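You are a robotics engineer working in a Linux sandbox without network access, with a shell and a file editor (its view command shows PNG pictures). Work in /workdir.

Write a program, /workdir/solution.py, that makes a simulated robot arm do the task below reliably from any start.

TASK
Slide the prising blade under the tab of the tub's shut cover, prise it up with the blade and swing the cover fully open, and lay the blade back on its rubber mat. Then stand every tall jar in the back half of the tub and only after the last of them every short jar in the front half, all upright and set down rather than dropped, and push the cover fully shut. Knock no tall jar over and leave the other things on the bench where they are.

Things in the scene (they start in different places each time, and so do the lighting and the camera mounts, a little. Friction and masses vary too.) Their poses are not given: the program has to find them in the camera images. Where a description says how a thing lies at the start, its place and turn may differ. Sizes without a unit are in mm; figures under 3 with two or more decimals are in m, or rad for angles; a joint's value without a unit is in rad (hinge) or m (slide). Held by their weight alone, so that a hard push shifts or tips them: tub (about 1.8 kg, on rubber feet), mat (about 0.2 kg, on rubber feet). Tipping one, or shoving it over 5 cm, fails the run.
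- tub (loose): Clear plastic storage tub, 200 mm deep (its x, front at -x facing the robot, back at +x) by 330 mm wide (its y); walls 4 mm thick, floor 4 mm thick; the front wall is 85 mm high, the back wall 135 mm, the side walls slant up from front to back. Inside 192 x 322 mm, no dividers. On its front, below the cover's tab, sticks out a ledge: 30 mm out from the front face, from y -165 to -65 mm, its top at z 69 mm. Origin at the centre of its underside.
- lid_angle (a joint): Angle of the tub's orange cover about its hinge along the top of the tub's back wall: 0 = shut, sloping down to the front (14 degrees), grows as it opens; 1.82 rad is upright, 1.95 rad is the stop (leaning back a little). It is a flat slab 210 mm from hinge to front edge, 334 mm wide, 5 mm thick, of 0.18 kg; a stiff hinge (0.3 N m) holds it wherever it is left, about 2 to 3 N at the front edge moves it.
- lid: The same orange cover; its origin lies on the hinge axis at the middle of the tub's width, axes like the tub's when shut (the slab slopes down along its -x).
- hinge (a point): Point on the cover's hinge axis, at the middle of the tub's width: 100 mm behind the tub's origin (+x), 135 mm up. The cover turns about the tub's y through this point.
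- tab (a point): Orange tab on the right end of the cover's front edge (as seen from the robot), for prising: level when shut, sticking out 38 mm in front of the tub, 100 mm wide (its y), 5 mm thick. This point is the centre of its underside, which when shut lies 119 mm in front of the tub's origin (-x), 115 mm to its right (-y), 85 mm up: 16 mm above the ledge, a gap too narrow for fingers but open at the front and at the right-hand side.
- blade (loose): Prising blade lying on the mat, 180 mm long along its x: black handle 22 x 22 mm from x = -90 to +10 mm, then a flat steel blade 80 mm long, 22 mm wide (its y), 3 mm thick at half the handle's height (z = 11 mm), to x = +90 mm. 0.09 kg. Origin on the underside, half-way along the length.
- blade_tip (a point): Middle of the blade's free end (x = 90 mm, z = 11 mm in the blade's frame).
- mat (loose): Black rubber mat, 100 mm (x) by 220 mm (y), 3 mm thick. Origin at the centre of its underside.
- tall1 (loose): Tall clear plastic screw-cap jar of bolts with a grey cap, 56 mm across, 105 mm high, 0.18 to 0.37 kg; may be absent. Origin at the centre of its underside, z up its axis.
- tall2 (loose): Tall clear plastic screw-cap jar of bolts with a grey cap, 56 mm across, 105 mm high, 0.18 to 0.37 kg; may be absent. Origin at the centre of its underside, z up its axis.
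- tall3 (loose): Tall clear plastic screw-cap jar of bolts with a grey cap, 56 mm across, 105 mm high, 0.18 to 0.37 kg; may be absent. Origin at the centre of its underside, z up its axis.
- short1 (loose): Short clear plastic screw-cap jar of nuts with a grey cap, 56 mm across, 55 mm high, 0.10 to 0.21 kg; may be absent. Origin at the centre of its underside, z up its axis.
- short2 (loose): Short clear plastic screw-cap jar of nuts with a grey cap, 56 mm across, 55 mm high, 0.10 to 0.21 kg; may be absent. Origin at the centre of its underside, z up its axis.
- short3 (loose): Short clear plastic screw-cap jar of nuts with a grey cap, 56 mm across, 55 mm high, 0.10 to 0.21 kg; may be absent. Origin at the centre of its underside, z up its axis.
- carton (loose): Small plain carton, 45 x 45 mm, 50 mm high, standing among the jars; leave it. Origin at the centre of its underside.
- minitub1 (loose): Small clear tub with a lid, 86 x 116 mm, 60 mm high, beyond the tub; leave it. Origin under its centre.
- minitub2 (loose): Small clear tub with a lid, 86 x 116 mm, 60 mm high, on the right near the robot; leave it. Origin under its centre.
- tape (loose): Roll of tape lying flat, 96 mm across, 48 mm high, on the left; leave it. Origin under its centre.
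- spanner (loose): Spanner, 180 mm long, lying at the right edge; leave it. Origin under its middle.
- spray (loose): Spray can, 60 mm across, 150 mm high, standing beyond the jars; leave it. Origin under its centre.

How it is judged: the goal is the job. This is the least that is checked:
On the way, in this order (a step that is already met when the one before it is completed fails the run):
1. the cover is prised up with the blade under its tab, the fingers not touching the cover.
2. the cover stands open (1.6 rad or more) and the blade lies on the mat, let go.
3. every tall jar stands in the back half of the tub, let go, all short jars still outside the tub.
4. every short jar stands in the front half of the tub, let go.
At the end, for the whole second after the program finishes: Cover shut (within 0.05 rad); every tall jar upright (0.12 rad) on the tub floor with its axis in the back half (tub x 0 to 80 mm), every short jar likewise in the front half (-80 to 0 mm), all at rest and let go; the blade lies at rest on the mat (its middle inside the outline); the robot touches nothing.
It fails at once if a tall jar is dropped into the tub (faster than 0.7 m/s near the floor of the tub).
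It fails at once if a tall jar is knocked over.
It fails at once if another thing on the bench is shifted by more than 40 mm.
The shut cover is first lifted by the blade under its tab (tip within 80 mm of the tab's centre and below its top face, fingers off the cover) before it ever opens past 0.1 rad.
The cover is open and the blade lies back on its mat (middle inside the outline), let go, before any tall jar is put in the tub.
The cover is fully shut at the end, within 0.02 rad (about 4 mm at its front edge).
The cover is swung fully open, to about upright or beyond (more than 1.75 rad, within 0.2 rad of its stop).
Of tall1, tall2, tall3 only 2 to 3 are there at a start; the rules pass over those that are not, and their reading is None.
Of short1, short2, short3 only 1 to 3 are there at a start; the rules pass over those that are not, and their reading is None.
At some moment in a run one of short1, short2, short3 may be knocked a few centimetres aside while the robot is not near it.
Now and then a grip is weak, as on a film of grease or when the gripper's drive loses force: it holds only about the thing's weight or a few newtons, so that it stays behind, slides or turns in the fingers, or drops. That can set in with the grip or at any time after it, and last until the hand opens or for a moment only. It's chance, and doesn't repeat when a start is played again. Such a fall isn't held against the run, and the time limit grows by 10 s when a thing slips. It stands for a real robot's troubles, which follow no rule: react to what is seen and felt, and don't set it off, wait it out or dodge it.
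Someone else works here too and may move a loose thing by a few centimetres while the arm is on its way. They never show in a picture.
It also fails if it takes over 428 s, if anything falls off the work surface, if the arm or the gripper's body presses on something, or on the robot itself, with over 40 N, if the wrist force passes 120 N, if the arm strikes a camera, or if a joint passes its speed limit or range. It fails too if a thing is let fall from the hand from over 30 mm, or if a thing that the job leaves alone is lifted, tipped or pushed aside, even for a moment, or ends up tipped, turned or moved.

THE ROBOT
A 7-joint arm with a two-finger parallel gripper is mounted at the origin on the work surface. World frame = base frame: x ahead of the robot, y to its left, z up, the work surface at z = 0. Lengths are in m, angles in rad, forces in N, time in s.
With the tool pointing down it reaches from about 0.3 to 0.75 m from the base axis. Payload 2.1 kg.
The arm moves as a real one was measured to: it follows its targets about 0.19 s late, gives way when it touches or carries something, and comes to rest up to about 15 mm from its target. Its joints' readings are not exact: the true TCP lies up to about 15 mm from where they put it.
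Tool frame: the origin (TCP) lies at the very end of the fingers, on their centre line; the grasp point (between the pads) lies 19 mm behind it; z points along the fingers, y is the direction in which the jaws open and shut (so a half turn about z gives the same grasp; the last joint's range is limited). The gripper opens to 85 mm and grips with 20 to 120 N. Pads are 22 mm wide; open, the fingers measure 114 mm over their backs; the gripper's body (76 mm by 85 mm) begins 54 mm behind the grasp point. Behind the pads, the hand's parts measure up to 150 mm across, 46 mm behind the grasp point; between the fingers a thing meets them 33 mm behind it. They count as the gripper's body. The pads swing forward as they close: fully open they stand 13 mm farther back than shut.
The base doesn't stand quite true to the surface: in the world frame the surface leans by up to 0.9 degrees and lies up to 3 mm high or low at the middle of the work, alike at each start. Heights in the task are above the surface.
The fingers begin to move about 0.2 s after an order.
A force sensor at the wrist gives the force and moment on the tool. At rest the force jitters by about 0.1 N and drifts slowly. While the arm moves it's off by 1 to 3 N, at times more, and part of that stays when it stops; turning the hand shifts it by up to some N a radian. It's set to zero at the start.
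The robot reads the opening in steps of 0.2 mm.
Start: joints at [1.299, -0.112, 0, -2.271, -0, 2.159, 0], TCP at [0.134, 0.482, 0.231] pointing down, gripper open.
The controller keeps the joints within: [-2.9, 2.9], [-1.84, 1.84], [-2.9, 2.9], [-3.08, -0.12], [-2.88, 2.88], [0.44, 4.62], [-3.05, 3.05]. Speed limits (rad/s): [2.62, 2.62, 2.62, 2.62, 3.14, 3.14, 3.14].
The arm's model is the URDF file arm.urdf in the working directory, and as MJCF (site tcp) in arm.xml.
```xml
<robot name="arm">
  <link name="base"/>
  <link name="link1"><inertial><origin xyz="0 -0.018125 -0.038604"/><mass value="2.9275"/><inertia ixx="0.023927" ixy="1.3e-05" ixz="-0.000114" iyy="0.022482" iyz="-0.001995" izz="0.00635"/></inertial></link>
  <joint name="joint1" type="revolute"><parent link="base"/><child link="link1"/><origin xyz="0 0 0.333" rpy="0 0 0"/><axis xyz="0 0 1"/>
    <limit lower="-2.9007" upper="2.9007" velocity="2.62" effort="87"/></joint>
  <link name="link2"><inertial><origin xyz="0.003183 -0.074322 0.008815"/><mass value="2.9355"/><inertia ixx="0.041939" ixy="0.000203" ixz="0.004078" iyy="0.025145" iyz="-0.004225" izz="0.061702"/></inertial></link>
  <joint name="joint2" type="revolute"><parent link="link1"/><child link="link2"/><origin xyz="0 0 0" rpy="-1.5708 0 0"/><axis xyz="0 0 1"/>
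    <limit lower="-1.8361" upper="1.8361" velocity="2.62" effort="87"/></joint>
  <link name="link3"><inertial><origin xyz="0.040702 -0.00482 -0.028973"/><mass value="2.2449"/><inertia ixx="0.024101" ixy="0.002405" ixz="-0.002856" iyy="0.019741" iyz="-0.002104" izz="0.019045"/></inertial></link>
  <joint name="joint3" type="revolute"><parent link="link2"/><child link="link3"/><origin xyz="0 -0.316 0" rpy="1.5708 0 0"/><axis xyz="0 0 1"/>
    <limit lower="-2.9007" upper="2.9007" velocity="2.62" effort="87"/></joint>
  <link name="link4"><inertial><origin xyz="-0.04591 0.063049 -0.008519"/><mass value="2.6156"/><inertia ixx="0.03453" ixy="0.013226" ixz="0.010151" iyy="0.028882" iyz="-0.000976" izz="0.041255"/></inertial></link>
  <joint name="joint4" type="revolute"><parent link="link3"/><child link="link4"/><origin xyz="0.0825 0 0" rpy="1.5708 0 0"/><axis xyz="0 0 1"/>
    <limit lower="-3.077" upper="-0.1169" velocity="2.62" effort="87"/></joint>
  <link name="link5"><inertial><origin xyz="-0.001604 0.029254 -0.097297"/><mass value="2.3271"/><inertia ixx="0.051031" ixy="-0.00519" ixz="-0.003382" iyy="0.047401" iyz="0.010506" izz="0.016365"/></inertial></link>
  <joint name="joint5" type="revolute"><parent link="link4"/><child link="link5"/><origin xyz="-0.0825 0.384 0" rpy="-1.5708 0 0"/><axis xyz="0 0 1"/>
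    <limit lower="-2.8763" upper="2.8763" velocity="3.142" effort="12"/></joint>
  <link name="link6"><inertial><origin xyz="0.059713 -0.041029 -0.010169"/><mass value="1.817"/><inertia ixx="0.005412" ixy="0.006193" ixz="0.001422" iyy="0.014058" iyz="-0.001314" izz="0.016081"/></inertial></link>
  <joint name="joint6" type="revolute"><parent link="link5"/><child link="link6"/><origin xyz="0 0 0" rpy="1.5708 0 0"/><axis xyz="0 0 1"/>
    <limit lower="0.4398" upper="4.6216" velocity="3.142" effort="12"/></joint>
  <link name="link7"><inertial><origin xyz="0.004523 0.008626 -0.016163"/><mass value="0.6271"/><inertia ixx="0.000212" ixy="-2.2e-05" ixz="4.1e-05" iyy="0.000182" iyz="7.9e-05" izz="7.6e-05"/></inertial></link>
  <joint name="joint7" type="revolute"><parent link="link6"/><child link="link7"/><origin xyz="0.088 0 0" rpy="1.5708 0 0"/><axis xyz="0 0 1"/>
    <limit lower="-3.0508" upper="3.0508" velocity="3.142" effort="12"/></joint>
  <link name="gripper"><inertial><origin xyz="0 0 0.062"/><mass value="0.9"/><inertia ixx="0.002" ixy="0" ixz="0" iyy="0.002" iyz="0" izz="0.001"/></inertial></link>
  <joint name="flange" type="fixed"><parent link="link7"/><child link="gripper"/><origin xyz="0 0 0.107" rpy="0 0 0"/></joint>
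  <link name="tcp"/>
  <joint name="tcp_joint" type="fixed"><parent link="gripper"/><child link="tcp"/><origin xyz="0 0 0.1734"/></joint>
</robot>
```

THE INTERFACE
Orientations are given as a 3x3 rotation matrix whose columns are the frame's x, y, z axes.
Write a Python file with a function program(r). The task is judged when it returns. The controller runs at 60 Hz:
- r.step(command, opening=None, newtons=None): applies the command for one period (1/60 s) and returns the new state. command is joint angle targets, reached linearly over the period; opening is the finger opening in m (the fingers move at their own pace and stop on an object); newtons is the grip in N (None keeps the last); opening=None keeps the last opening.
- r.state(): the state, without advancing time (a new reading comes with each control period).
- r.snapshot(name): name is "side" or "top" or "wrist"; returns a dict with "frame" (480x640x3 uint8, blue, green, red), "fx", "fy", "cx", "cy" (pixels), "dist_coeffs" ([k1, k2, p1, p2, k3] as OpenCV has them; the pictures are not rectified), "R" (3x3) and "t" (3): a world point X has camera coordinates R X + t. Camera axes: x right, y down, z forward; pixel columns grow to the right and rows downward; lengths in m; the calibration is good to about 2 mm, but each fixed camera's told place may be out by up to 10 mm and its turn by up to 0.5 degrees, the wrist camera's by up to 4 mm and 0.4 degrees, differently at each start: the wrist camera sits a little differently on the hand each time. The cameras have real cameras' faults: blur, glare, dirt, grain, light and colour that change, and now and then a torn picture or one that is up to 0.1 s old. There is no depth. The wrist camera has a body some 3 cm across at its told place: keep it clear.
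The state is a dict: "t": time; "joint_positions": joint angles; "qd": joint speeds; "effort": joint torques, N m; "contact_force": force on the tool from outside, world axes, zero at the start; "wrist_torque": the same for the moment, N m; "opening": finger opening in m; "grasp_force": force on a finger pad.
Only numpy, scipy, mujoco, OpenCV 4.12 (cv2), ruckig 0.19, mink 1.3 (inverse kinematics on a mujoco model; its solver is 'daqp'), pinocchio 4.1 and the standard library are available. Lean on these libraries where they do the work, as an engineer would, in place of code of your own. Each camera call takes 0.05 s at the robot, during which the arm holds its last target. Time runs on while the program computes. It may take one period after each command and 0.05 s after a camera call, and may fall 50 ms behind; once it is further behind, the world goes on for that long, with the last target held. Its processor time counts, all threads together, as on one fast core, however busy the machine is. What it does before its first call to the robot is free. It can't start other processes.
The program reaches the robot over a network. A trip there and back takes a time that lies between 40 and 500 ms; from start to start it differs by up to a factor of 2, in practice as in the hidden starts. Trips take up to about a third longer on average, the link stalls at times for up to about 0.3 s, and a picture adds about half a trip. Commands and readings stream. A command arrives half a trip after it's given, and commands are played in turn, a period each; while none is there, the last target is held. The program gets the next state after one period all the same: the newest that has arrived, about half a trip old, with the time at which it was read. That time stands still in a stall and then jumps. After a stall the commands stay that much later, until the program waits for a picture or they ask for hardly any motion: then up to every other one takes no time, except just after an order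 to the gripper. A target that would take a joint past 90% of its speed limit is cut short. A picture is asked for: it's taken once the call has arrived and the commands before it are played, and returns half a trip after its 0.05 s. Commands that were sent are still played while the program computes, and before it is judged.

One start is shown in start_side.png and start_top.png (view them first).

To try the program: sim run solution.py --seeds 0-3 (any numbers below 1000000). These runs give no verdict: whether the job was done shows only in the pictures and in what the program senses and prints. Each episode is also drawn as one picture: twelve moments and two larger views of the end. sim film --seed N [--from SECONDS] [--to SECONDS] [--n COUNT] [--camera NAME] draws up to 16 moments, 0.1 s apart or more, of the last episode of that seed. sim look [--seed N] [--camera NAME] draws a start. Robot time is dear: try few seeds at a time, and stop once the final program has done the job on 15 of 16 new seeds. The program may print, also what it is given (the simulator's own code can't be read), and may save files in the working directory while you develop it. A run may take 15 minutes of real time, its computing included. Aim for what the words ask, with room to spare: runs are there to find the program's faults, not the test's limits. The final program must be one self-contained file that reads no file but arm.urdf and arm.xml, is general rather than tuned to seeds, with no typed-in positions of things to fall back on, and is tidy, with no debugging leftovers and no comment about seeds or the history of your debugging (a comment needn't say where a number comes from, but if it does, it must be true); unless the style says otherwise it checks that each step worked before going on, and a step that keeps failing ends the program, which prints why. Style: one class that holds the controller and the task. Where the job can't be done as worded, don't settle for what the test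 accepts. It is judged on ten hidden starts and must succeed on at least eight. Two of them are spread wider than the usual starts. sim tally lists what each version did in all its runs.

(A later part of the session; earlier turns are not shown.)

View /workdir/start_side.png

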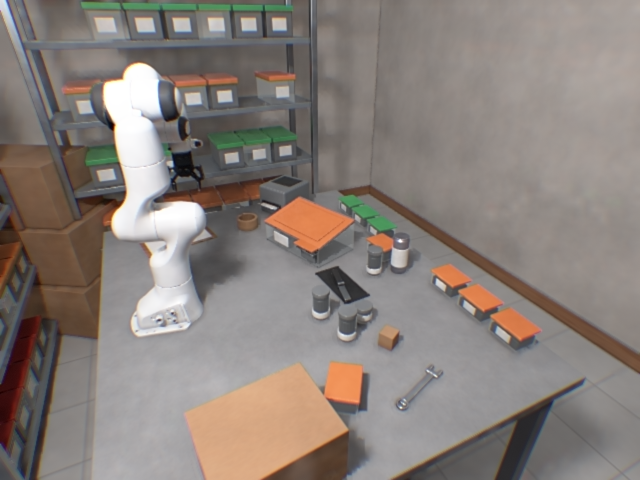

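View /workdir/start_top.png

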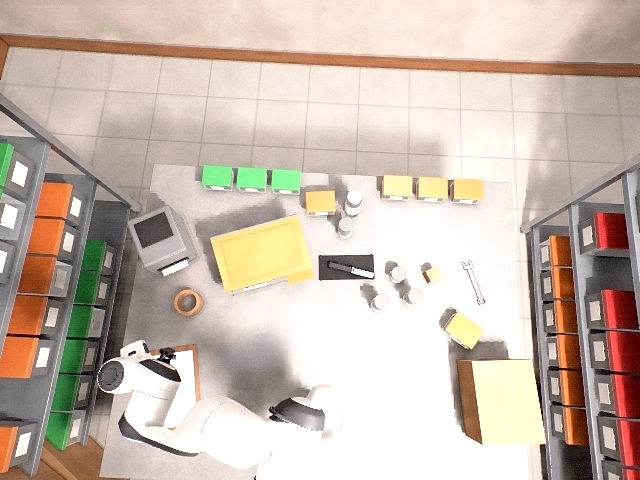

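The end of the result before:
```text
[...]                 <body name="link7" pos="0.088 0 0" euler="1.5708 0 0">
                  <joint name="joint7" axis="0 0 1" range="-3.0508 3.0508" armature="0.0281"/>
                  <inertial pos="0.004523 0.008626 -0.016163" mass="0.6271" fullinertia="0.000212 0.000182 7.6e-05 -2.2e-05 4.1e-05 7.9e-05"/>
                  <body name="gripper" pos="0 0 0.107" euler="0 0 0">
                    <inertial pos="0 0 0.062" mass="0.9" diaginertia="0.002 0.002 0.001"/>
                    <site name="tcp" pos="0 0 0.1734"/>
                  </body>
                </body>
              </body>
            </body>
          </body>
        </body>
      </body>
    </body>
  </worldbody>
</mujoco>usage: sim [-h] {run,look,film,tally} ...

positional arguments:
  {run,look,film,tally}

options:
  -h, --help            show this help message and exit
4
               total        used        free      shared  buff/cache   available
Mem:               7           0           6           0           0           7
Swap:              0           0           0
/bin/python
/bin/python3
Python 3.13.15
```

```bash
cd /workdir; for c in run look film tally; do sim $c --help; done; sim tally; python -c "import matplotlib" ; pip list 2>/dev/null
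```

```bash
cd /workdir; sim look --seed 1 --camera wrist; sim look --seed 1; ls pics
```

```text
usage: sim run [-h] [--seeds SEEDS] [--film] program

positional arguments:
  program

options:
  -h, --help     show this help message and exit
  --seeds SEEDS
  --film
usage: sim look [-h] [--seed SEED] [--camera CAMERA]

options:
  -h, --help       show this help message and exit
  --seed SEED
  --camera CAMERA
usage: sim film [-h] [--seed SEED] [--from START] [--to STOP] [--n N]
                [--camera CAMERA]

options:
  -h, --help       show this help message and exit
  --seed SEED
  --from START
  --to STOP
  --n N
  --camera CAMERA
usage: sim tally [-h] [program]

positional arguments:
  program

options:
  -h, --help  show this help message and exit
no runs yet
Traceback (most recent call last):
  File "<string>", line 1, in <module>
    import matplotlib
ModuleNotFoundError: No module named 'matplotlib'
```

```text
picture: /workdir/pics/look_1.png
picture: /workdir/pics/look_2.png
look_1.png
look_2.png
```

View /workdir/pics/look_1.png

View /workdir/pics/look_2.png

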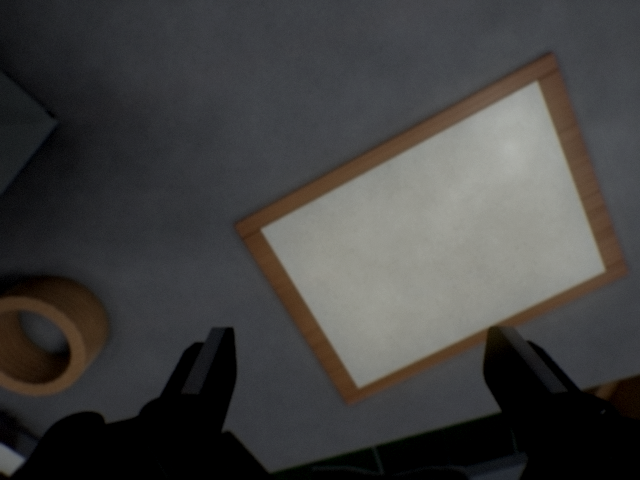

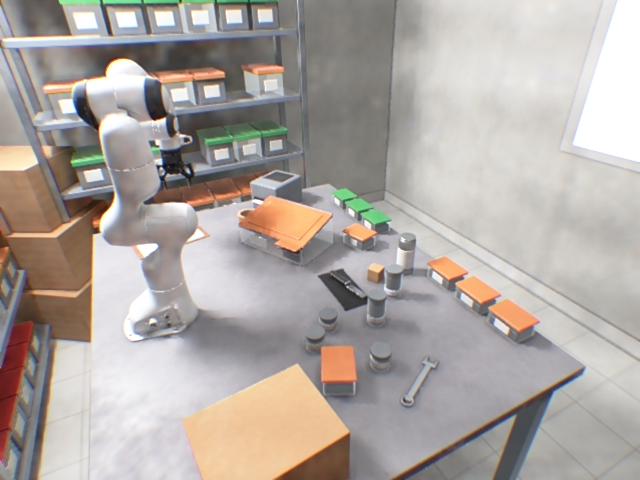

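```bash
cd /workdir; for s in 2 3 4 5 6 7 8 9 10 11 12 13; do sim look --seed $s --camera top; done; python -c "
import cv2,numpy as np
ims=[cv2.resize(cv2.imread(f'pics/look_{i}.png')[130:430,140:540],None,fx=1.25,fy=1.25) for i in range(3,15)]
cv2.imwrite('pics/m.png',np.vstack([np.hstack(ims[i:i+4]) for i in range(0,12,4)]))"
```

View /workdir/pics/m.png

```text
picture: /workdir/pics/look_3.png
picture: /workdir/pics/look_4.png
picture: /workdir/pics/look_5.png
picture: /workdir/pics/look_6.png
picture: /workdir/pics/look_7.png
picture: /workdir/pics/look_8.png
picture: /workdir/pics/look_9.png
picture: /workdir/pics/look_10.png
picture: /workdir/pics/look_11.png
picture: /workdir/pics/look_12.png
picture: /workdir/pics/look_13.png
picture: /workdir/pics/look_14.png
```

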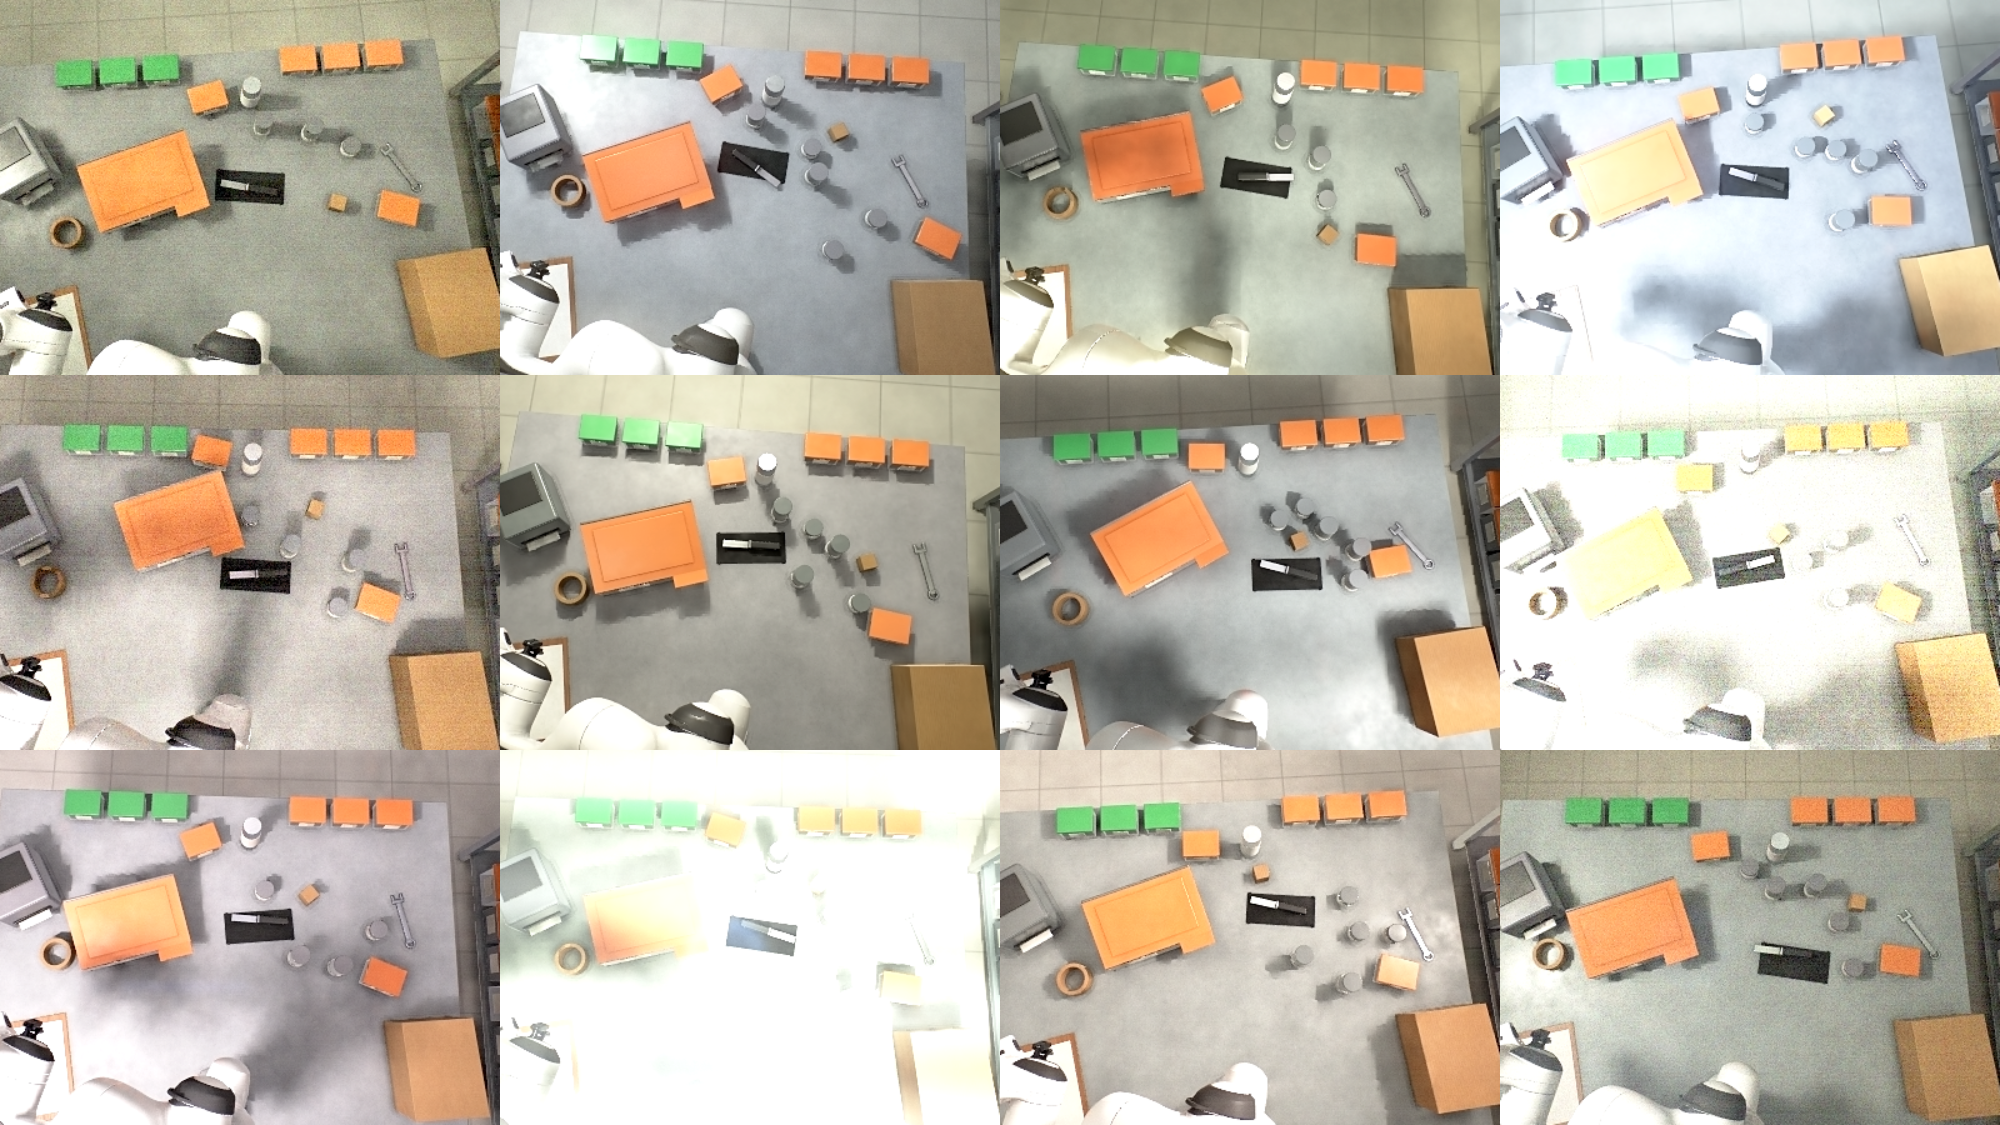

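```bash
mkdir -p /workdir/dev /workdir/data; cd /workdir; cat > dev/survey.py <<'E'
import numpy as np, mujoco, pickle, time, os
from scipy.spatial.transform import Rotation as Rot
m=mujoco.MjModel.from_xml_path('arm.xml'); d=mujoco.MjData(m)
def fk(q):
    d.qpos[:]=q; mujoco.mj_kinematics(m,d); mujoco.mj_comPos(m,d)
    return d.site_xpos[0].copy(), d.site_xmat[0].reshape(3,3).copy()
def ik(p,R,q):
    q=q.copy(); J=np.zeros((6,7))
    for i in range(100):
        a,B=fk(q); e=np.r_[p-a,Rot.from_matrix(R@B.T).as_rotvec()]
        mujoco.mj_jacSite(m,d,J[:3],J[3:],0)
        Jp=J.T@np.linalg.inv(J@J.T+1e-4*np.eye(6))
        n=np.zeros(7); n[2]=-q[2]*.5
        dq=Jp@e+(np.eye(7)-Jp@J)@n
        q+=dq*min(1,.2/max(abs(dq).max(),1e-9))
    return q
def down(yaw):
    c,s=np.cos(yaw),np.sin(yaw)
    return np.array([[c,s,0],[s,-c,0],[0,0,-1.]])
def program(r):
    s=r.state(); q=np.array(s['joint_positions']); log=[]; pics=[]
    print(s); print(fk(q))
    def snap(n):
        t0=r.state()['t']; a=r.snapshot(n); a['name']=n; a['state']=r.state(); pics.append(a)
        if n=='wrist':
            p,R=fk(a['state']['joint_positions']); C=-np.array(a['R']).T@a['t']
            print(round(t0,2),round(a['state']['t'],2),'cam in tool',np.round(R.T@(C-p),4),np.round(Rot.from_matrix(R.T@np.array(a['R']).T).as_rotvec(),4))
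        else: print(n,-np.array(a['R']).T@a['t'])
    for n in('side','top','wrist'): snap(n); print({k:v for k,v in pics[-1].items() if k in('fx','fy','cx','cy','dist_coeffs')})
    for p,yaw in [((.38,.25,.33),0),((.42,.05,.33),0),((.42,-.15,.33),0),((.42,-.35,.33),0),((.28,-.42,.33),0),((.58,-.25,.3),0),((.45,-.25,.3),-1.2),((.42,0,.2),0)]:
        g=ik(np.array(p),down(yaw),q); T=max(1,abs(g-q).max()/.6); n=int(T*60)
        for i in range(n+50):
            u=min(1,(i+1)/n); c=q+(g-q)*(10*u**3-15*u**4+6*u**5)
            s=r.step(c); log.append((c,s))
        q=g
        print('err',np.round(fk(s['joint_positions'])[0]-p,4),np.round(s['joint_positions']-g,4),np.round(s['contact_force'],2))
        snap('wrist')
    for o in (0.04,0.0):
        for i in range(90): s=r.step(q,opening=o); log.append((q,s))
        snap('wrist')
    k=0
    while os.path.exists(f'data/sv{k}.pkl'): k+=1
    pickle.dump((log,pics),open(f'data/sv{k}.pkl','wb'))
E
time sim run dev/survey.py --seeds 3; ls data
```

```text
seed 3: ran (25.87 s)
  peaks (forces smoothed over 0.04 s; joint_speed as a share of its limit): {'wrist_N': 3.36, 'joint_speed': 0.44}
  printed:
    {'t': 0.0, 'joint_positions': array([ 1.29901020e+00, -1.12466233e-01, -9.79247182e-05, -2.27002589e+00,
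            3.02519679e-05,  2.15922876e+00,  1.06589973e-05]), 'qd': array([ 6.79107994e-05,  1.00221517e-03,  6.82314674e-06, -3.84797567e-04,
            2.81825811e-06, -3.29157368e-04,  3.16656246e-04]), 'effort': array([ 1.64151348e-01, -2.63522140e+01,  7.33008033e-02,  2.26311075e+01,
            6.71717481e-01,  2.35112832e+00,  1.30971380e-02]), 'contact_force': array([0., 0., 0.]), 'wrist_torque': array([-0.00245043, -0.00340654, -0.00520919]), 'grasp_force': 0.0, 'opening': 0.08543200000000001}
    (array([0.13437838, 0.48205142, 0.23210186]), array([[ 2.68571454e-01,  9.63259679e-01,  4.06371596e-04],
           [ 9.63258318e-01, -2.68571758e-01,  1.61945938e-03],
           [ 1.66909986e-03, -4.34997410e-05, -9.99998606e-01]]))
    side [-0.01031049 -1.0632222   0.82118381]
    {'fx': 390.7, 'fy': 390.15, 'cx': 324.14, 'cy': 242.49, 'dist_coeffs': array([-0.05513,  0.06234, -0.00062,  0.00087, -0.02063])}
    top [0.22543723 0.02821175 1.58252238]
    {'fx': 399.5, 'fy': 399.5, 'cx': 318.1, 'cy': 258.2, 'dist_coeffs': array([0.0319, 0.    , 0.    , 0.    , 0.    ])}
    0.74 1.16 cam in tool [-0.0805  0.0165 -0.1422] [-0.247   0.2476 -1.5573]
    {'fx': 432.4, 'fy': 432.2, 'cx': 320.5, 'cy': 239.9, 'dist_coeffs': array([-0.028 ,  0.0185,  0.    ,  0.    ,  0.    ])}
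    err [0.0071 0.0041 0.001 ] [ 0.009   0.0143 -0.0105  0.0132 -0.      0.0137 -0.016 ] [ 0.57 -1.7  -0.32]
    3.18 3.62 cam in tool [-0.0805  0.0165 -0.1422] [-0.247   0.2477 -1.5574]
    err [ 0.0098  0.0022 -0.0002] [ 0.0089  0.0265 -0.0071  0.0212 -0.      0.0115  0.0103] [ 0.14 -1.67 -0.71]
    5.47 5.91 cam in tool [-0.0805  0.0165 -0.1422] [-0.247   0.2476 -1.5573]
    err [-0.0012  0.0017 -0.001 ] [ 0.0067 -0.0059 -0.0043 -0.0081  0.      0.0034  0.0117] [ 0.29 -1.69 -0.33]
    7.75 8.21 cam in tool [-0.0805  0.0165 -0.1422] [-0.247   0.2476 -1.5574]
    err [ 0.0018  0.0002 -0.0016] [ 0.0041 -0.0043 -0.0016 -0.0116 -0.      0.0179  0.0116] [ 0.09 -1.5  -0.25]
    10.04 10.45 cam in tool [-0.0805  0.0165 -0.1422] [-0.2469  0.2476 -1.5573]
    err [ 0.0062 -0.0053  0.0002] [ 0.0071  0.0208 -0.003   0.0221  0.      0.0022  0.0135] [ 0.21 -1.59 -0.41]
    12.3 12.71 cam in tool [-0.0805  0.0165 -0.1422] [-0.2469  0.2476 -1.5573]
    err [ 0.0022  0.0008 -0.0013] [ 0.0007 -0.0047  0.002  -0.0125 -0.      0.02   -0.0042] [ 0.21 -1.35 -0.61]
    14.56 14.99 cam in tool [-0.0805  0.0165 -0.1422] [-0.2469  0.2476 -1.5574]
    err [0.0037 0.0007 0.0004] [ 0.0055  0.0253 -0.0009  0.034   0.     -0.0296 -0.0119] [-1.01 -2.3  -0.22]
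    17.66 18.1 cam in tool [-0.0805  0.0165 -0.1422] [-0.2469  0.2476 -1.5574]
    err [0.003  0.0003 0.0001] [-0.0098  0.0254  0.012   0.03    0.     -0.0261  0.0148] [ 0.31 -1.04 -0.25]
    20.07 20.53 cam in tool [-0.0805  0.0165 -0.1422] [-0.2469  0.2476 -1.5572]
    22.02 22.48 cam in tool [-0.0805  0.0165 -0.1422] [-0.2469  0.2476 -1.5573]
    23.98 24.44 cam in tool [-0.0805  0.0165 -0.1422] [-0.2469  0.2476 -1.5573]
seed 3 drawn, picture: /workdir/pics/film_1_3.png
1 run
sv0.pkl

real	0m26.425s
user	0m0.024s
sys	0m0.008s
```

```bash
cd /workdir; cat > dev/show.py <<'E'
import pickle,sys,cv2,numpy as np
log,pics=pickle.load(open(sys.argv[1],'rb'))
ims=[p['frame'] for p in pics]
if len(sys.argv)>2: ims=[ims[int(i)] for i in sys.argv[2].split(',')]
while len(ims)%3: ims.append(ims[0]*0)
cv2.imwrite('pics/m.png',np.vstack([np.hstack(ims[i:i+3]) for i in range(0,len(ims),3)]))
E
python dev/show.py data/sv0.pkl 0,1,3,4,5,6,7,8,9,10,11,12
```

View /workdir/pics/m.png

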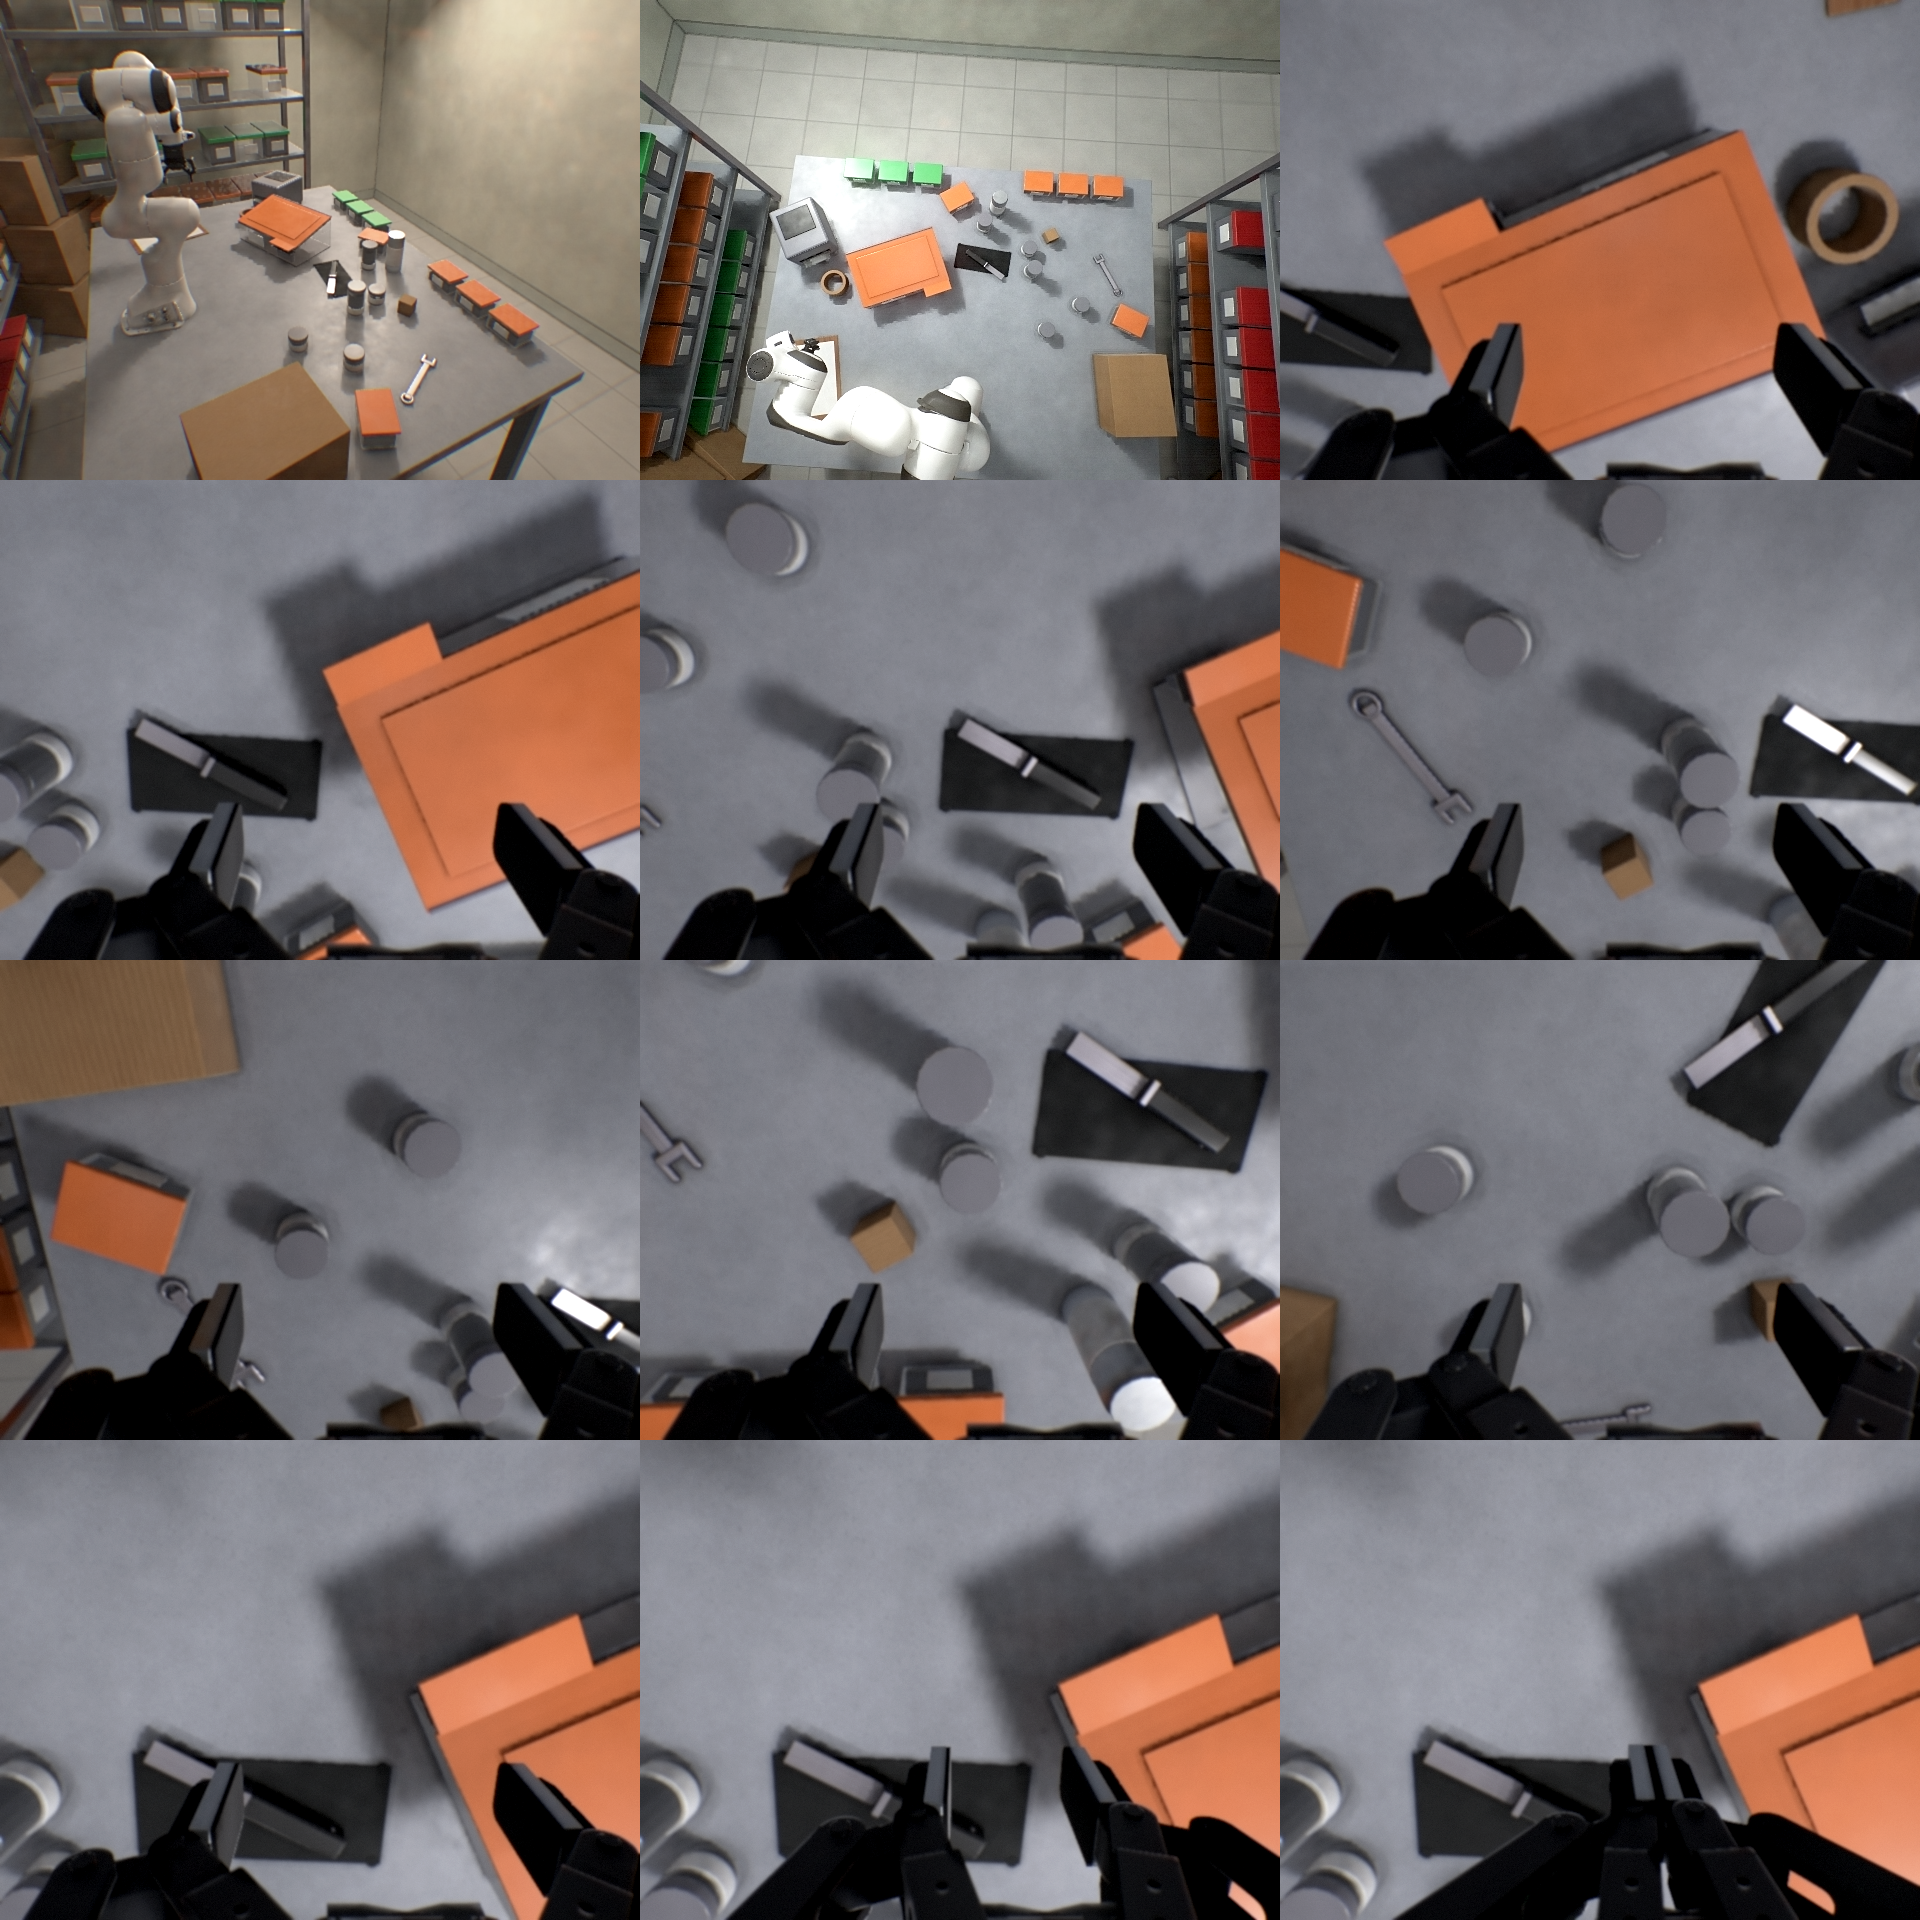

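```bash
cd /workdir; cat > dev/ident.py <<'E'
import pickle,sys,numpy as np,mujoco
sys.path.insert(0,'dev')
from survey import *
np.set_printoptions(precision=3,suppress=True,linewidth=200)
log,pics=pickle.load(open('data/sv0.pkl','rb'))
C=np.array([c for c,s in log]); S=[s for c,s in log]
T=np.array([s['t'] for s in S]);Q=np.array([s['joint_positions'] for s in S]);V=np.array([s['qd'] for s in S]);E=np.array([s['effort'] for s in S])
print(np.round(np.diff(T[:140])*60,1))
G=[];Js=[]
for q in Q:
    d.qpos[:]=q;d.qvel[:]=0;mujoco.mj_forward(m,d);G.append(d.qfrc_bias.copy());J=np.zeros((6,7));mujoco.mj_jacSite(m,d,J[:3],J[3:],0);Js.append(J)
G=np.array(G);Js=np.array(Js)
for i in range(0,330,5): print(i,round(T[i],2),C[i]-Q[i],V[i],E[i]-G[i], S[i]['contact_force'])
E
python dev/ident.py
```

```text
[ 1.   2.   0.5  1.   1.   1.5  1.   1.   1.   1.   1.   1.   1.   1.   1.   1.   0.5  1.   1.   1.   1.   0.5  1.   1.   2.   1.   1.   1.   1.   1.   0.5  1.   1.   1.   1.   1.5  1.   1.   1.
  1.   1.   1.   1.   1.   1.   1.   1.   1.   1.   0.5  1.   1.5  1.   0.5  1.   1.   1.   1.   1.   1.   1.   1.   1.   1.   1.   1.5  1.   0.5  0.   1.   1.   2.   1.   1.   1.   1.5  1.   1.
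  1.   1.   1.   0.5  0.   1.   1.   2.5  0.5  1.   1.   1.   1.   1.   1.   1.   1.   1.5  1.   1.   1.   1.   1.   1.   0.5  1.   1.   1.   1.   1.5  1.   0.5  0.5  1.   1.   1.   1.   1.5  1.
  1.   1.   1.  28.5  1.   1.   1.   1.   1.   1.   1.   1.   1.   1.   0.5  1.   1.   1.5  1.   1.   1.   1. ]
0 1.18 [ 0. -0.  0. -0.  0.  0.  0.] [-0.    -0.    -0.    -0.001 -0.001 -0.    -0.   ] [ 0.137  0.342  0.182 -0.23  -0.004 -0.117 -0.029] [-0.006  0.054 -0.223]
5 1.27 [-0.004 -0.001  0.     0.     0.    -0.001  0.003] [ 0.     0.    -0.    -0.    -0.    -0.     0.001] [ 0.131  0.315  0.183 -0.259  0.022 -0.102 -0.045] [-0.002  0.183 -0.008]
10 1.36 [-0.021 -0.006 -0.     0.001  0.    -0.007  0.017] [-0.001 -0.    -0.     0.     0.    -0.    -0.   ] [ 0.148  0.39   0.175 -0.265 -0.004 -0.093 -0.079] [ 0.08  -0.111 -0.182]
15 1.44 [-0.057 -0.017  0.     0.003  0.    -0.02   0.046] [ 0.     0.001 -0.     0.    -0.002  0.    -0.001] [ 0.163  0.363  0.183 -0.254 -0.002 -0.062 -0.014] [-0.088 -0.06  -0.076]
20 1.52 [-0.113 -0.034  0.     0.006  0.    -0.04   0.092] [-0.     0.     0.    -0.001 -0.    -0.     0.   ] [ 0.184  0.349  0.202 -0.261 -0.011 -0.058  0.006] [-0.115  0.035 -0.271]
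25 1.61 [-0.187 -0.056  0.     0.01   0.    -0.066  0.152] [-0.001 -0.     0.     0.     0.     0.001 -0.   ] [-0.235  0.049 -0.097  0.019  0.015 -0.022  0.063] [-0.121 -0.101  0.212]
30 1.69 [-0.273 -0.082  0.     0.015  0.    -0.097  0.222] [-0.048 -0.     0.001  0.    -0.001 -0.002  0.011] [-1.54  -0.45  -1.205  0.318  0.084 -0.111  0.407] [-0.601  0.571  0.016]
35 1.77 [-0.359 -0.109  0.     0.02   0.    -0.13   0.293] [-0.159 -0.005  0.001  0.002 -0.001  0.001  0.159] [-2.991 -1.4   -2.411  0.843  0.035 -0.313  0.499] [-1.392  0.082  0.119]
40 1.86 [-0.428 -0.135  0.001  0.024 -0.    -0.163  0.345] [-0.378 -0.043 -0.003  0.014  0.001 -0.006  0.351] [-4.406 -2.418 -3.689  1.291  0.02  -0.818  0.512] [-1.97  -0.135 -0.635]
45 1.94 [-0.472 -0.154  0.001  0.026 -0.    -0.186  0.378] [-0.619 -0.106 -0.017  0.055 -0.001 -0.164  0.504] [-4.867 -3.218 -4.298  1.529 -0.173 -0.885  0.545] [-1.11  -0.564 -1.185]
50 2.02 [-0.489 -0.165  0.004  0.024 -0.    -0.194  0.394] [-0.823 -0.17  -0.04   0.093 -0.    -0.284  0.618] [-4.446 -3.47  -3.923  1.411 -0.157 -0.927  0.53 ] [-1.939  2.384 -0.262]
55 2.1 [-0.465 -0.163  0.008  0.018  0.    -0.185  0.381] [-1.009 -0.234 -0.061  0.124 -0.002 -0.373  0.708] [-3.238 -3.377 -2.686  0.894 -0.198 -0.945  0.5  ] [-1.913  1.01  -0.364]
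60 2.18 [-0.408 -0.151  0.014  0.009  0.    -0.163  0.347] [-1.118 -0.282 -0.07   0.131 -0.    -0.418  0.758] [-1.492 -2.937 -1.12   0.266 -0.162 -1.03   0.483] [ 0.449  0.656 -1.179]
65 2.27 [-0.327 -0.131  0.019 -0.001 -0.    -0.132  0.294] [-1.138 -0.312 -0.062  0.113 -0.001 -0.42   0.764] [ 0.392 -2.388  0.666 -0.199 -0.126 -1.065  0.46 ] [ 3.143  0.198 -0.331]
70 2.33 [-0.255 -0.11   0.023 -0.008 -0.    -0.106  0.246] [-1.085 -0.322 -0.048  0.086 -0.001 -0.395  0.736] [ 1.651 -1.773  1.949 -0.427 -0.071 -1.099  0.448] [ 3.039 -0.159 -0.135]
75 2.43 [-0.154 -0.078  0.026 -0.013  0.    -0.07   0.177] [-0.907 -0.311 -0.014  0.031 -0.001 -0.321  0.642] [ 3.196 -0.796  3.277 -0.65   0.076 -1.005  0.389] [ 2.134 -3.079  1.823]
80 2.52 [-0.082 -0.052  0.026 -0.014 -0.    -0.044  0.125] [-0.65  -0.262  0.002  0.001 -0.001 -0.238  0.51 ] [ 3.748 -0.091  3.982 -0.78   0.218 -0.904  0.335] [ 0.786 -3.505  0.476]
85 2.58 [-0.05  -0.038  0.026 -0.014  0.    -0.032  0.098] [-0.466 -0.211 -0.001 -0.001  0.    -0.182  0.413] [ 3.595  0.332  4.25  -1.092  0.264 -0.962  0.274] [ 1.731 -3.721 -0.907]
90 2.68 [-0.018 -0.022  0.026 -0.014  0.    -0.019  0.064] [-0.178 -0.113  0.003 -0.001  0.001 -0.085  0.259] [ 2.697  0.55   3.983 -1.467  0.259 -0.923  0.335] [ 0.923 -3.222 -0.56 ]
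95 2.77 [-0.01  -0.015  0.025 -0.014 -0.    -0.014  0.047] [-0.041 -0.038  0.034  0.     0.    -0.025  0.181] [ 1.453  0.121  2.85  -1.409  0.237 -0.952  0.319] [ 0.496 -2.77  -0.089]
100 2.86 [-0.009 -0.014  0.021 -0.014 -0.    -0.014  0.032] [ 0.    -0.002  0.066 -0.007  0.     0.001  0.13 ] [ 0.251 -0.52   1.387 -1.189  0.116 -0.877  0.371] [ 0.717 -1.823 -0.333]
105 2.93 [-0.009 -0.014  0.016 -0.014 -0.    -0.014  0.024] [ 0.001  0.001  0.059 -0.004 -0.     0.001  0.085] [-0.183 -0.55   0.677 -1.123  0.094 -0.823  0.306] [ 0.114 -1.511 -0.412]
110 3.02 [-0.009 -0.014  0.012 -0.013 -0.    -0.014  0.019] [ 0.    -0.     0.03  -0.003 -0.     0.002  0.043] [-0.287 -0.569  0.585 -1.121  0.14  -0.858  0.371] [ 0.108 -1.689 -0.585]
115 3.09 [-0.009 -0.014  0.011 -0.013 -0.    -0.014  0.017] [-0.001 -0.     0.005 -0.001  0.001 -0.     0.016] [-0.226 -0.525  0.693 -1.108  0.062 -0.868  0.301] [-0.001 -1.378 -0.401]
120 3.18 [-0.009 -0.014  0.011 -0.013  0.    -0.014  0.016] [-0.     0.     0.002  0.001  0.     0.     0.004] [-0.18  -0.48   0.81  -1.125  0.133 -0.86   0.369] [ 0.567 -1.704 -0.316]
125 3.72 [-0.011 -0.015  0.011 -0.014 -0.    -0.014  0.013] [-0.001 -0.001 -0.    -0.001 -0.    -0.    -0.   ] [-0.189 -0.495  0.817 -1.15   0.084 -0.838  0.352] [ 0.382 -1.546 -0.36 ]
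130 3.81 [-0.025 -0.018  0.011 -0.016 -0.    -0.014 -0.001] [-0.     0.    -0.     0.001 -0.     0.001 -0.001] [-0.156 -0.487  0.841 -1.113  0.077 -0.824  0.354] [ 0.414 -1.638 -0.431]
135 3.89 [-0.057 -0.025  0.011 -0.023 -0.    -0.015 -0.032] [-0.001 -0.     0.001 -0.    -0.001 -0.    -0.   ] [-0.121 -0.537  0.837 -1.135  0.06  -0.925  0.398] [ 0.396 -1.581 -0.336]
140 3.98 [-0.106 -0.035  0.011 -0.032 -0.    -0.016 -0.082] [ 0.    -0.     0.001  0.    -0.     0.001 -0.   ] [-0.136 -0.512  0.827 -1.104  0.125 -0.87   0.37 ] [ 0.313 -1.814 -0.319]
145 4.04 [-0.17  -0.049  0.011 -0.044  0.    -0.017 -0.145] [ 0.     0.001 -0.     0.    -0.    -0.    -0.   ] [-0.238 -0.479  0.788 -1.152  0.069 -0.83   0.37 ] [ 0.421 -1.834 -0.249]
150 4.14 [-0.24  -0.064  0.011 -0.058 -0.    -0.019 -0.216] [-0.029  0.001  0.001 -0.002  0.001  0.001 -0.   ] [-1.22  -0.656  0.09  -1.171 -0.02  -0.892  0.16 ] [ 0.219 -1.328 -0.458]
155 4.22 [-0.306 -0.08   0.011 -0.072  0.    -0.02  -0.287] [-0.117  0.001  0.001 -0.006 -0.    -0.005 -0.   ] [-2.28  -1.082 -0.839 -1.272 -0.269 -0.889 -0.324] [ 0.358 -0.618 -0.306]
160 4.31 [-0.351 -0.093  0.011 -0.083 -0.    -0.021 -0.341] [-0.31  -0.007  0.001 -0.022  0.    -0.012 -0.242] [-3.513 -1.755 -2.005 -1.283 -0.508 -0.942 -0.455] [-0.343 -0.241 -0.15 ]
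165 4.38 [-0.373 -0.103  0.011 -0.09  -0.    -0.021 -0.367] [-0.491 -0.032 -0.    -0.047 -0.001 -0.014 -0.45 ] [-3.82  -2.226 -2.518 -1.24  -0.537 -0.887 -0.509] [-0.332 -0.02  -0.136]
170 4.47 [-0.349 -0.104  0.011 -0.09  -0.    -0.02  -0.346] [-0.727 -0.078 -0.    -0.082 -0.001 -0.019 -0.691] [-3.155 -2.546 -2.338 -1.259 -0.539 -0.956 -0.461] [0.357 0.41  0.282]
175 4.55 [-0.296 -0.099  0.011 -0.085  0.    -0.018 -0.296] [-0.861 -0.117 -0.007 -0.11   0.    -0.025 -0.83 ] [-1.896 -2.575 -1.566 -1.31  -0.466 -0.955 -0.39 ] [ 0.532  0.479 -0.11 ]
180 4.62 [-0.232 -0.09   0.012 -0.076 -0.    -0.017 -0.234] [-0.885 -0.142 -0.027 -0.127 -0.001 -0.026 -0.87 ] [-0.449 -2.463 -0.262 -1.335 -0.407 -0.964 -0.344] [-0.071 -0.991 -0.041]
185 4.72 [-0.147 -0.075  0.015 -0.063 -0.    -0.014 -0.15 ] [-0.798 -0.16  -0.031 -0.137  0.    -0.022 -0.794] [ 1.312 -2.132  1.481 -1.348 -0.189 -1.003 -0.282] [ 1.156 -1.952 -0.805]
190 4.81 [-0.087 -0.061  0.017 -0.052 -0.    -0.013 -0.09 ] [-0.641 -0.156 -0.011 -0.133  0.    -0.016 -0.63 ] [ 2.35  -1.757  2.41  -1.274 -0.013 -0.929 -0.241] [ 0.624 -2.845 -1.176]
195 4.89 [-0.042 -0.049  0.017 -0.041 -0.    -0.012 -0.046] [-0.419 -0.137  0.001 -0.116 -0.002 -0.007 -0.414] [ 2.778 -1.357  2.916 -1.242  0.126 -0.937 -0.277] [ 0.449 -2.51  -0.642]
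200 4.97 [-0.017 -0.039  0.017 -0.033  0.    -0.011 -0.021] [-0.187 -0.103  0.001 -0.086  0.002  0.    -0.199] [ 2.27  -1.105  2.952 -1.199  0.067 -0.917 -0.243] [-0.176 -3.002 -0.518]
205 5.05 [-0.009 -0.033  0.017 -0.028 -0.    -0.011 -0.012] [-0.032 -0.067  0.    -0.056 -0.     0.    -0.059] [ 1.171 -1.097  2.361 -1.219 -0.019 -0.843 -0.334] [ 0.363 -2.747 -0.579]
210 5.13 [-0.009 -0.028  0.016 -0.024 -0.    -0.011 -0.01 ] [ 0.001 -0.034  0.042 -0.03   0.    -0.001 -0.   ] [ 0.304 -1.193  1.323 -1.203 -0.03  -0.794 -0.317] [ 0.583 -2.03  -0.404]
215 5.21 [-0.009 -0.027  0.012 -0.022 -0.    -0.011 -0.01 ] [-0.    -0.011  0.048 -0.014  0.001  0.     0.001] [-0.12  -1.36   0.66  -1.19   0.009 -0.788 -0.222] [-0.045 -1.679 -0.59 ]
220 5.31 [-0.009 -0.026  0.008 -0.022 -0.    -0.011 -0.01 ] [ 0.001 -0.     0.024 -0.005 -0.001  0.001  0.   ] [-0.211 -1.549  0.416 -1.157 -0.049 -0.798 -0.215] [ 0.437 -1.408 -0.535]
225 5.38 [-0.009 -0.026  0.007 -0.021 -0.    -0.011 -0.01 ] [-0.001  0.001  0.007 -0.004 -0.     0.001  0.001] [-0.223 -1.52   0.542 -1.147 -0.061 -0.784 -0.243] [ 0.189 -1.549 -0.567]
230 5.48 [-0.009 -0.026  0.007 -0.021  0.    -0.011 -0.01 ] [ 0.001 -0.     0.002 -0.    -0.    -0.001  0.   ] [-0.154 -1.538  0.617 -1.23  -0.094 -0.789 -0.229] [ 0.141 -1.665 -0.711]
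235 6.01 [-0.011 -0.026  0.007 -0.021  0.    -0.011 -0.013] [-0.    -0.    -0.001  0.001  0.001 -0.001 -0.001] [-0.167 -1.527  0.644 -1.161 -0.062 -0.798 -0.247] [ 0.353 -1.521 -0.457]
240 6.08 [-0.025 -0.024  0.007 -0.019 -0.    -0.011 -0.027] [ 0.    -0.     0.001 -0.001 -0.     0.001  0.001] [-0.154 -1.486  0.651 -1.176 -0.07  -0.754 -0.266] [ 0.224 -1.612 -0.598]
245 6.18 [-0.057 -0.019  0.007 -0.015 -0.    -0.011 -0.058] [ 0.001  0.     0.     0.001  0.001 -0.001 -0.001] [-0.138 -1.521  0.663 -1.185 -0.054 -0.791 -0.242] [ 0.41  -1.633 -0.313]
250 6.25 [-0.106 -0.011  0.007 -0.008 -0.    -0.01  -0.107] [ 0.001  0.001  0.    -0.     0.001 -0.001  0.001] [-0.147 -1.539  0.668 -1.172 -0.092 -0.761 -0.254] [ 0.224 -1.808 -0.349]
255 6.34 [-0.169 -0.001  0.007  0.001 -0.    -0.009 -0.17 ] [ 0.001 -0.     0.    -0.001  0.     0.     0.001] [-0.372 -1.493  0.479 -1.229 -0.042 -0.803 -0.279] [ 0.399 -1.636 -0.353]
260 6.42 [-0.239  0.01   0.007  0.011 -0.    -0.007 -0.241] [-0.032  0.     0.001 -0.001  0.    -0.001 -0.025] [-1.53  -1.382 -0.356 -1.097 -0.22  -0.705 -0.355] [ 0.312 -1.09  -0.431]
265 6.5 [-0.304  0.021  0.007  0.021  0.    -0.006 -0.305] [-0.14  -0.     0.001 -0.001  0.    -0.    -0.148] [-2.729 -1.172 -1.359 -0.856 -0.409 -0.681 -0.42 ] [-0.033 -0.145 -0.21 ]
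270 6.59 [-0.344  0.031  0.007  0.03   0.    -0.005 -0.345] [-0.361  0.001  0.002 -0.001  0.001  0.    -0.364] [-3.608 -0.791 -2.295 -0.548 -0.495 -0.541 -0.458] [0.354 0.474 0.505]
275 6.68 [-0.354  0.038  0.007  0.036  0.    -0.004 -0.355] [-0.584 -0.     0.     0.001 -0.001  0.    -0.578] [-3.534 -0.278 -2.594 -0.151 -0.576 -0.362 -0.503] [ 0.288  0.982 -0.349]
280 6.75 [-0.336  0.043  0.007  0.041 -0.    -0.004 -0.339] [-0.722  0.003 -0.001 -0.     0.001 -0.002 -0.703] [-2.581  0.099 -2.152  0.29  -0.518 -0.168 -0.441] [1.369 0.415 0.221]
285 6.84 [-0.28   0.044  0.008  0.042 -0.    -0.003 -0.284] [-0.802  0.035 -0.01   0.03  -0.     0.    -0.788] [-1.633  0.28  -1.458  0.522 -0.466 -0.098 -0.376] [ 0.376 -0.772 -1.522]
290 6.92 [-0.214  0.04   0.009  0.038 -0.    -0.003 -0.219] [-0.824  0.074 -0.015  0.069 -0.001  0.    -0.817] [-0.874  0.27  -0.814  0.424 -0.386 -0.037 -0.332] [ 0.827 -1.504 -0.246]
295 6.98 [-0.167  0.035  0.009  0.033 -0.    -0.003 -0.172] [-0.794  0.093 -0.018  0.087 -0.    -0.    -0.787] [-0.026  0.048 -0.115  0.358 -0.289  0.012 -0.303] [ 0.868 -1.541 -0.556]
300 7.09 [-0.088  0.024  0.011  0.023 -0.    -0.003 -0.094] [-0.631  0.103 -0.012  0.089  0.001  0.001 -0.623] [ 1.506 -0.201  1.394  0.161 -0.149 -0.019 -0.232] [ 1.187 -2.801 -0.078]
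305 7.18 [-0.044  0.016  0.012  0.017 -0.    -0.003 -0.051] [-0.433  0.084  0.001  0.069  0.    -0.001 -0.423] [ 2.207 -0.417  2.149  0.235  0.044 -0.044 -0.265] [-0.555 -3.604 -0.689]
310 7.26 [-0.017  0.01   0.012  0.012  0.    -0.003 -0.024] [-0.209  0.055 -0.     0.042 -0.     0.    -0.215] [ 2.121 -0.449  2.327  0.28   0.051 -0.064 -0.232] [-0.098 -3.341 -0.653]
315 7.32 [-0.009  0.008  0.012  0.01  -0.    -0.003 -0.015] [-0.079  0.033  0.     0.024  0.001 -0.    -0.097] [ 1.365 -0.372  2.008  0.382  0.023 -0.026 -0.303] [-0.445 -2.771 -0.574]
320 7.42 [-0.007  0.006  0.011  0.008 -0.    -0.003 -0.012] [ 0.002  0.004  0.031  0.003  0.    -0.     0.001] [ 0.221 -0.226  0.978  0.44  -0.071 -0.061 -0.319] [ 0.001 -1.695 -0.416]
325 7.51 [-0.007  0.006  0.008  0.008  0.    -0.003 -0.012] [ 0.001 -0.001  0.035  0.001 -0.001  0.    -0.   ] [-0.124 -0.195  0.334  0.36  -0.045 -0.044 -0.298] [ 0.32  -1.674 -0.736]
```

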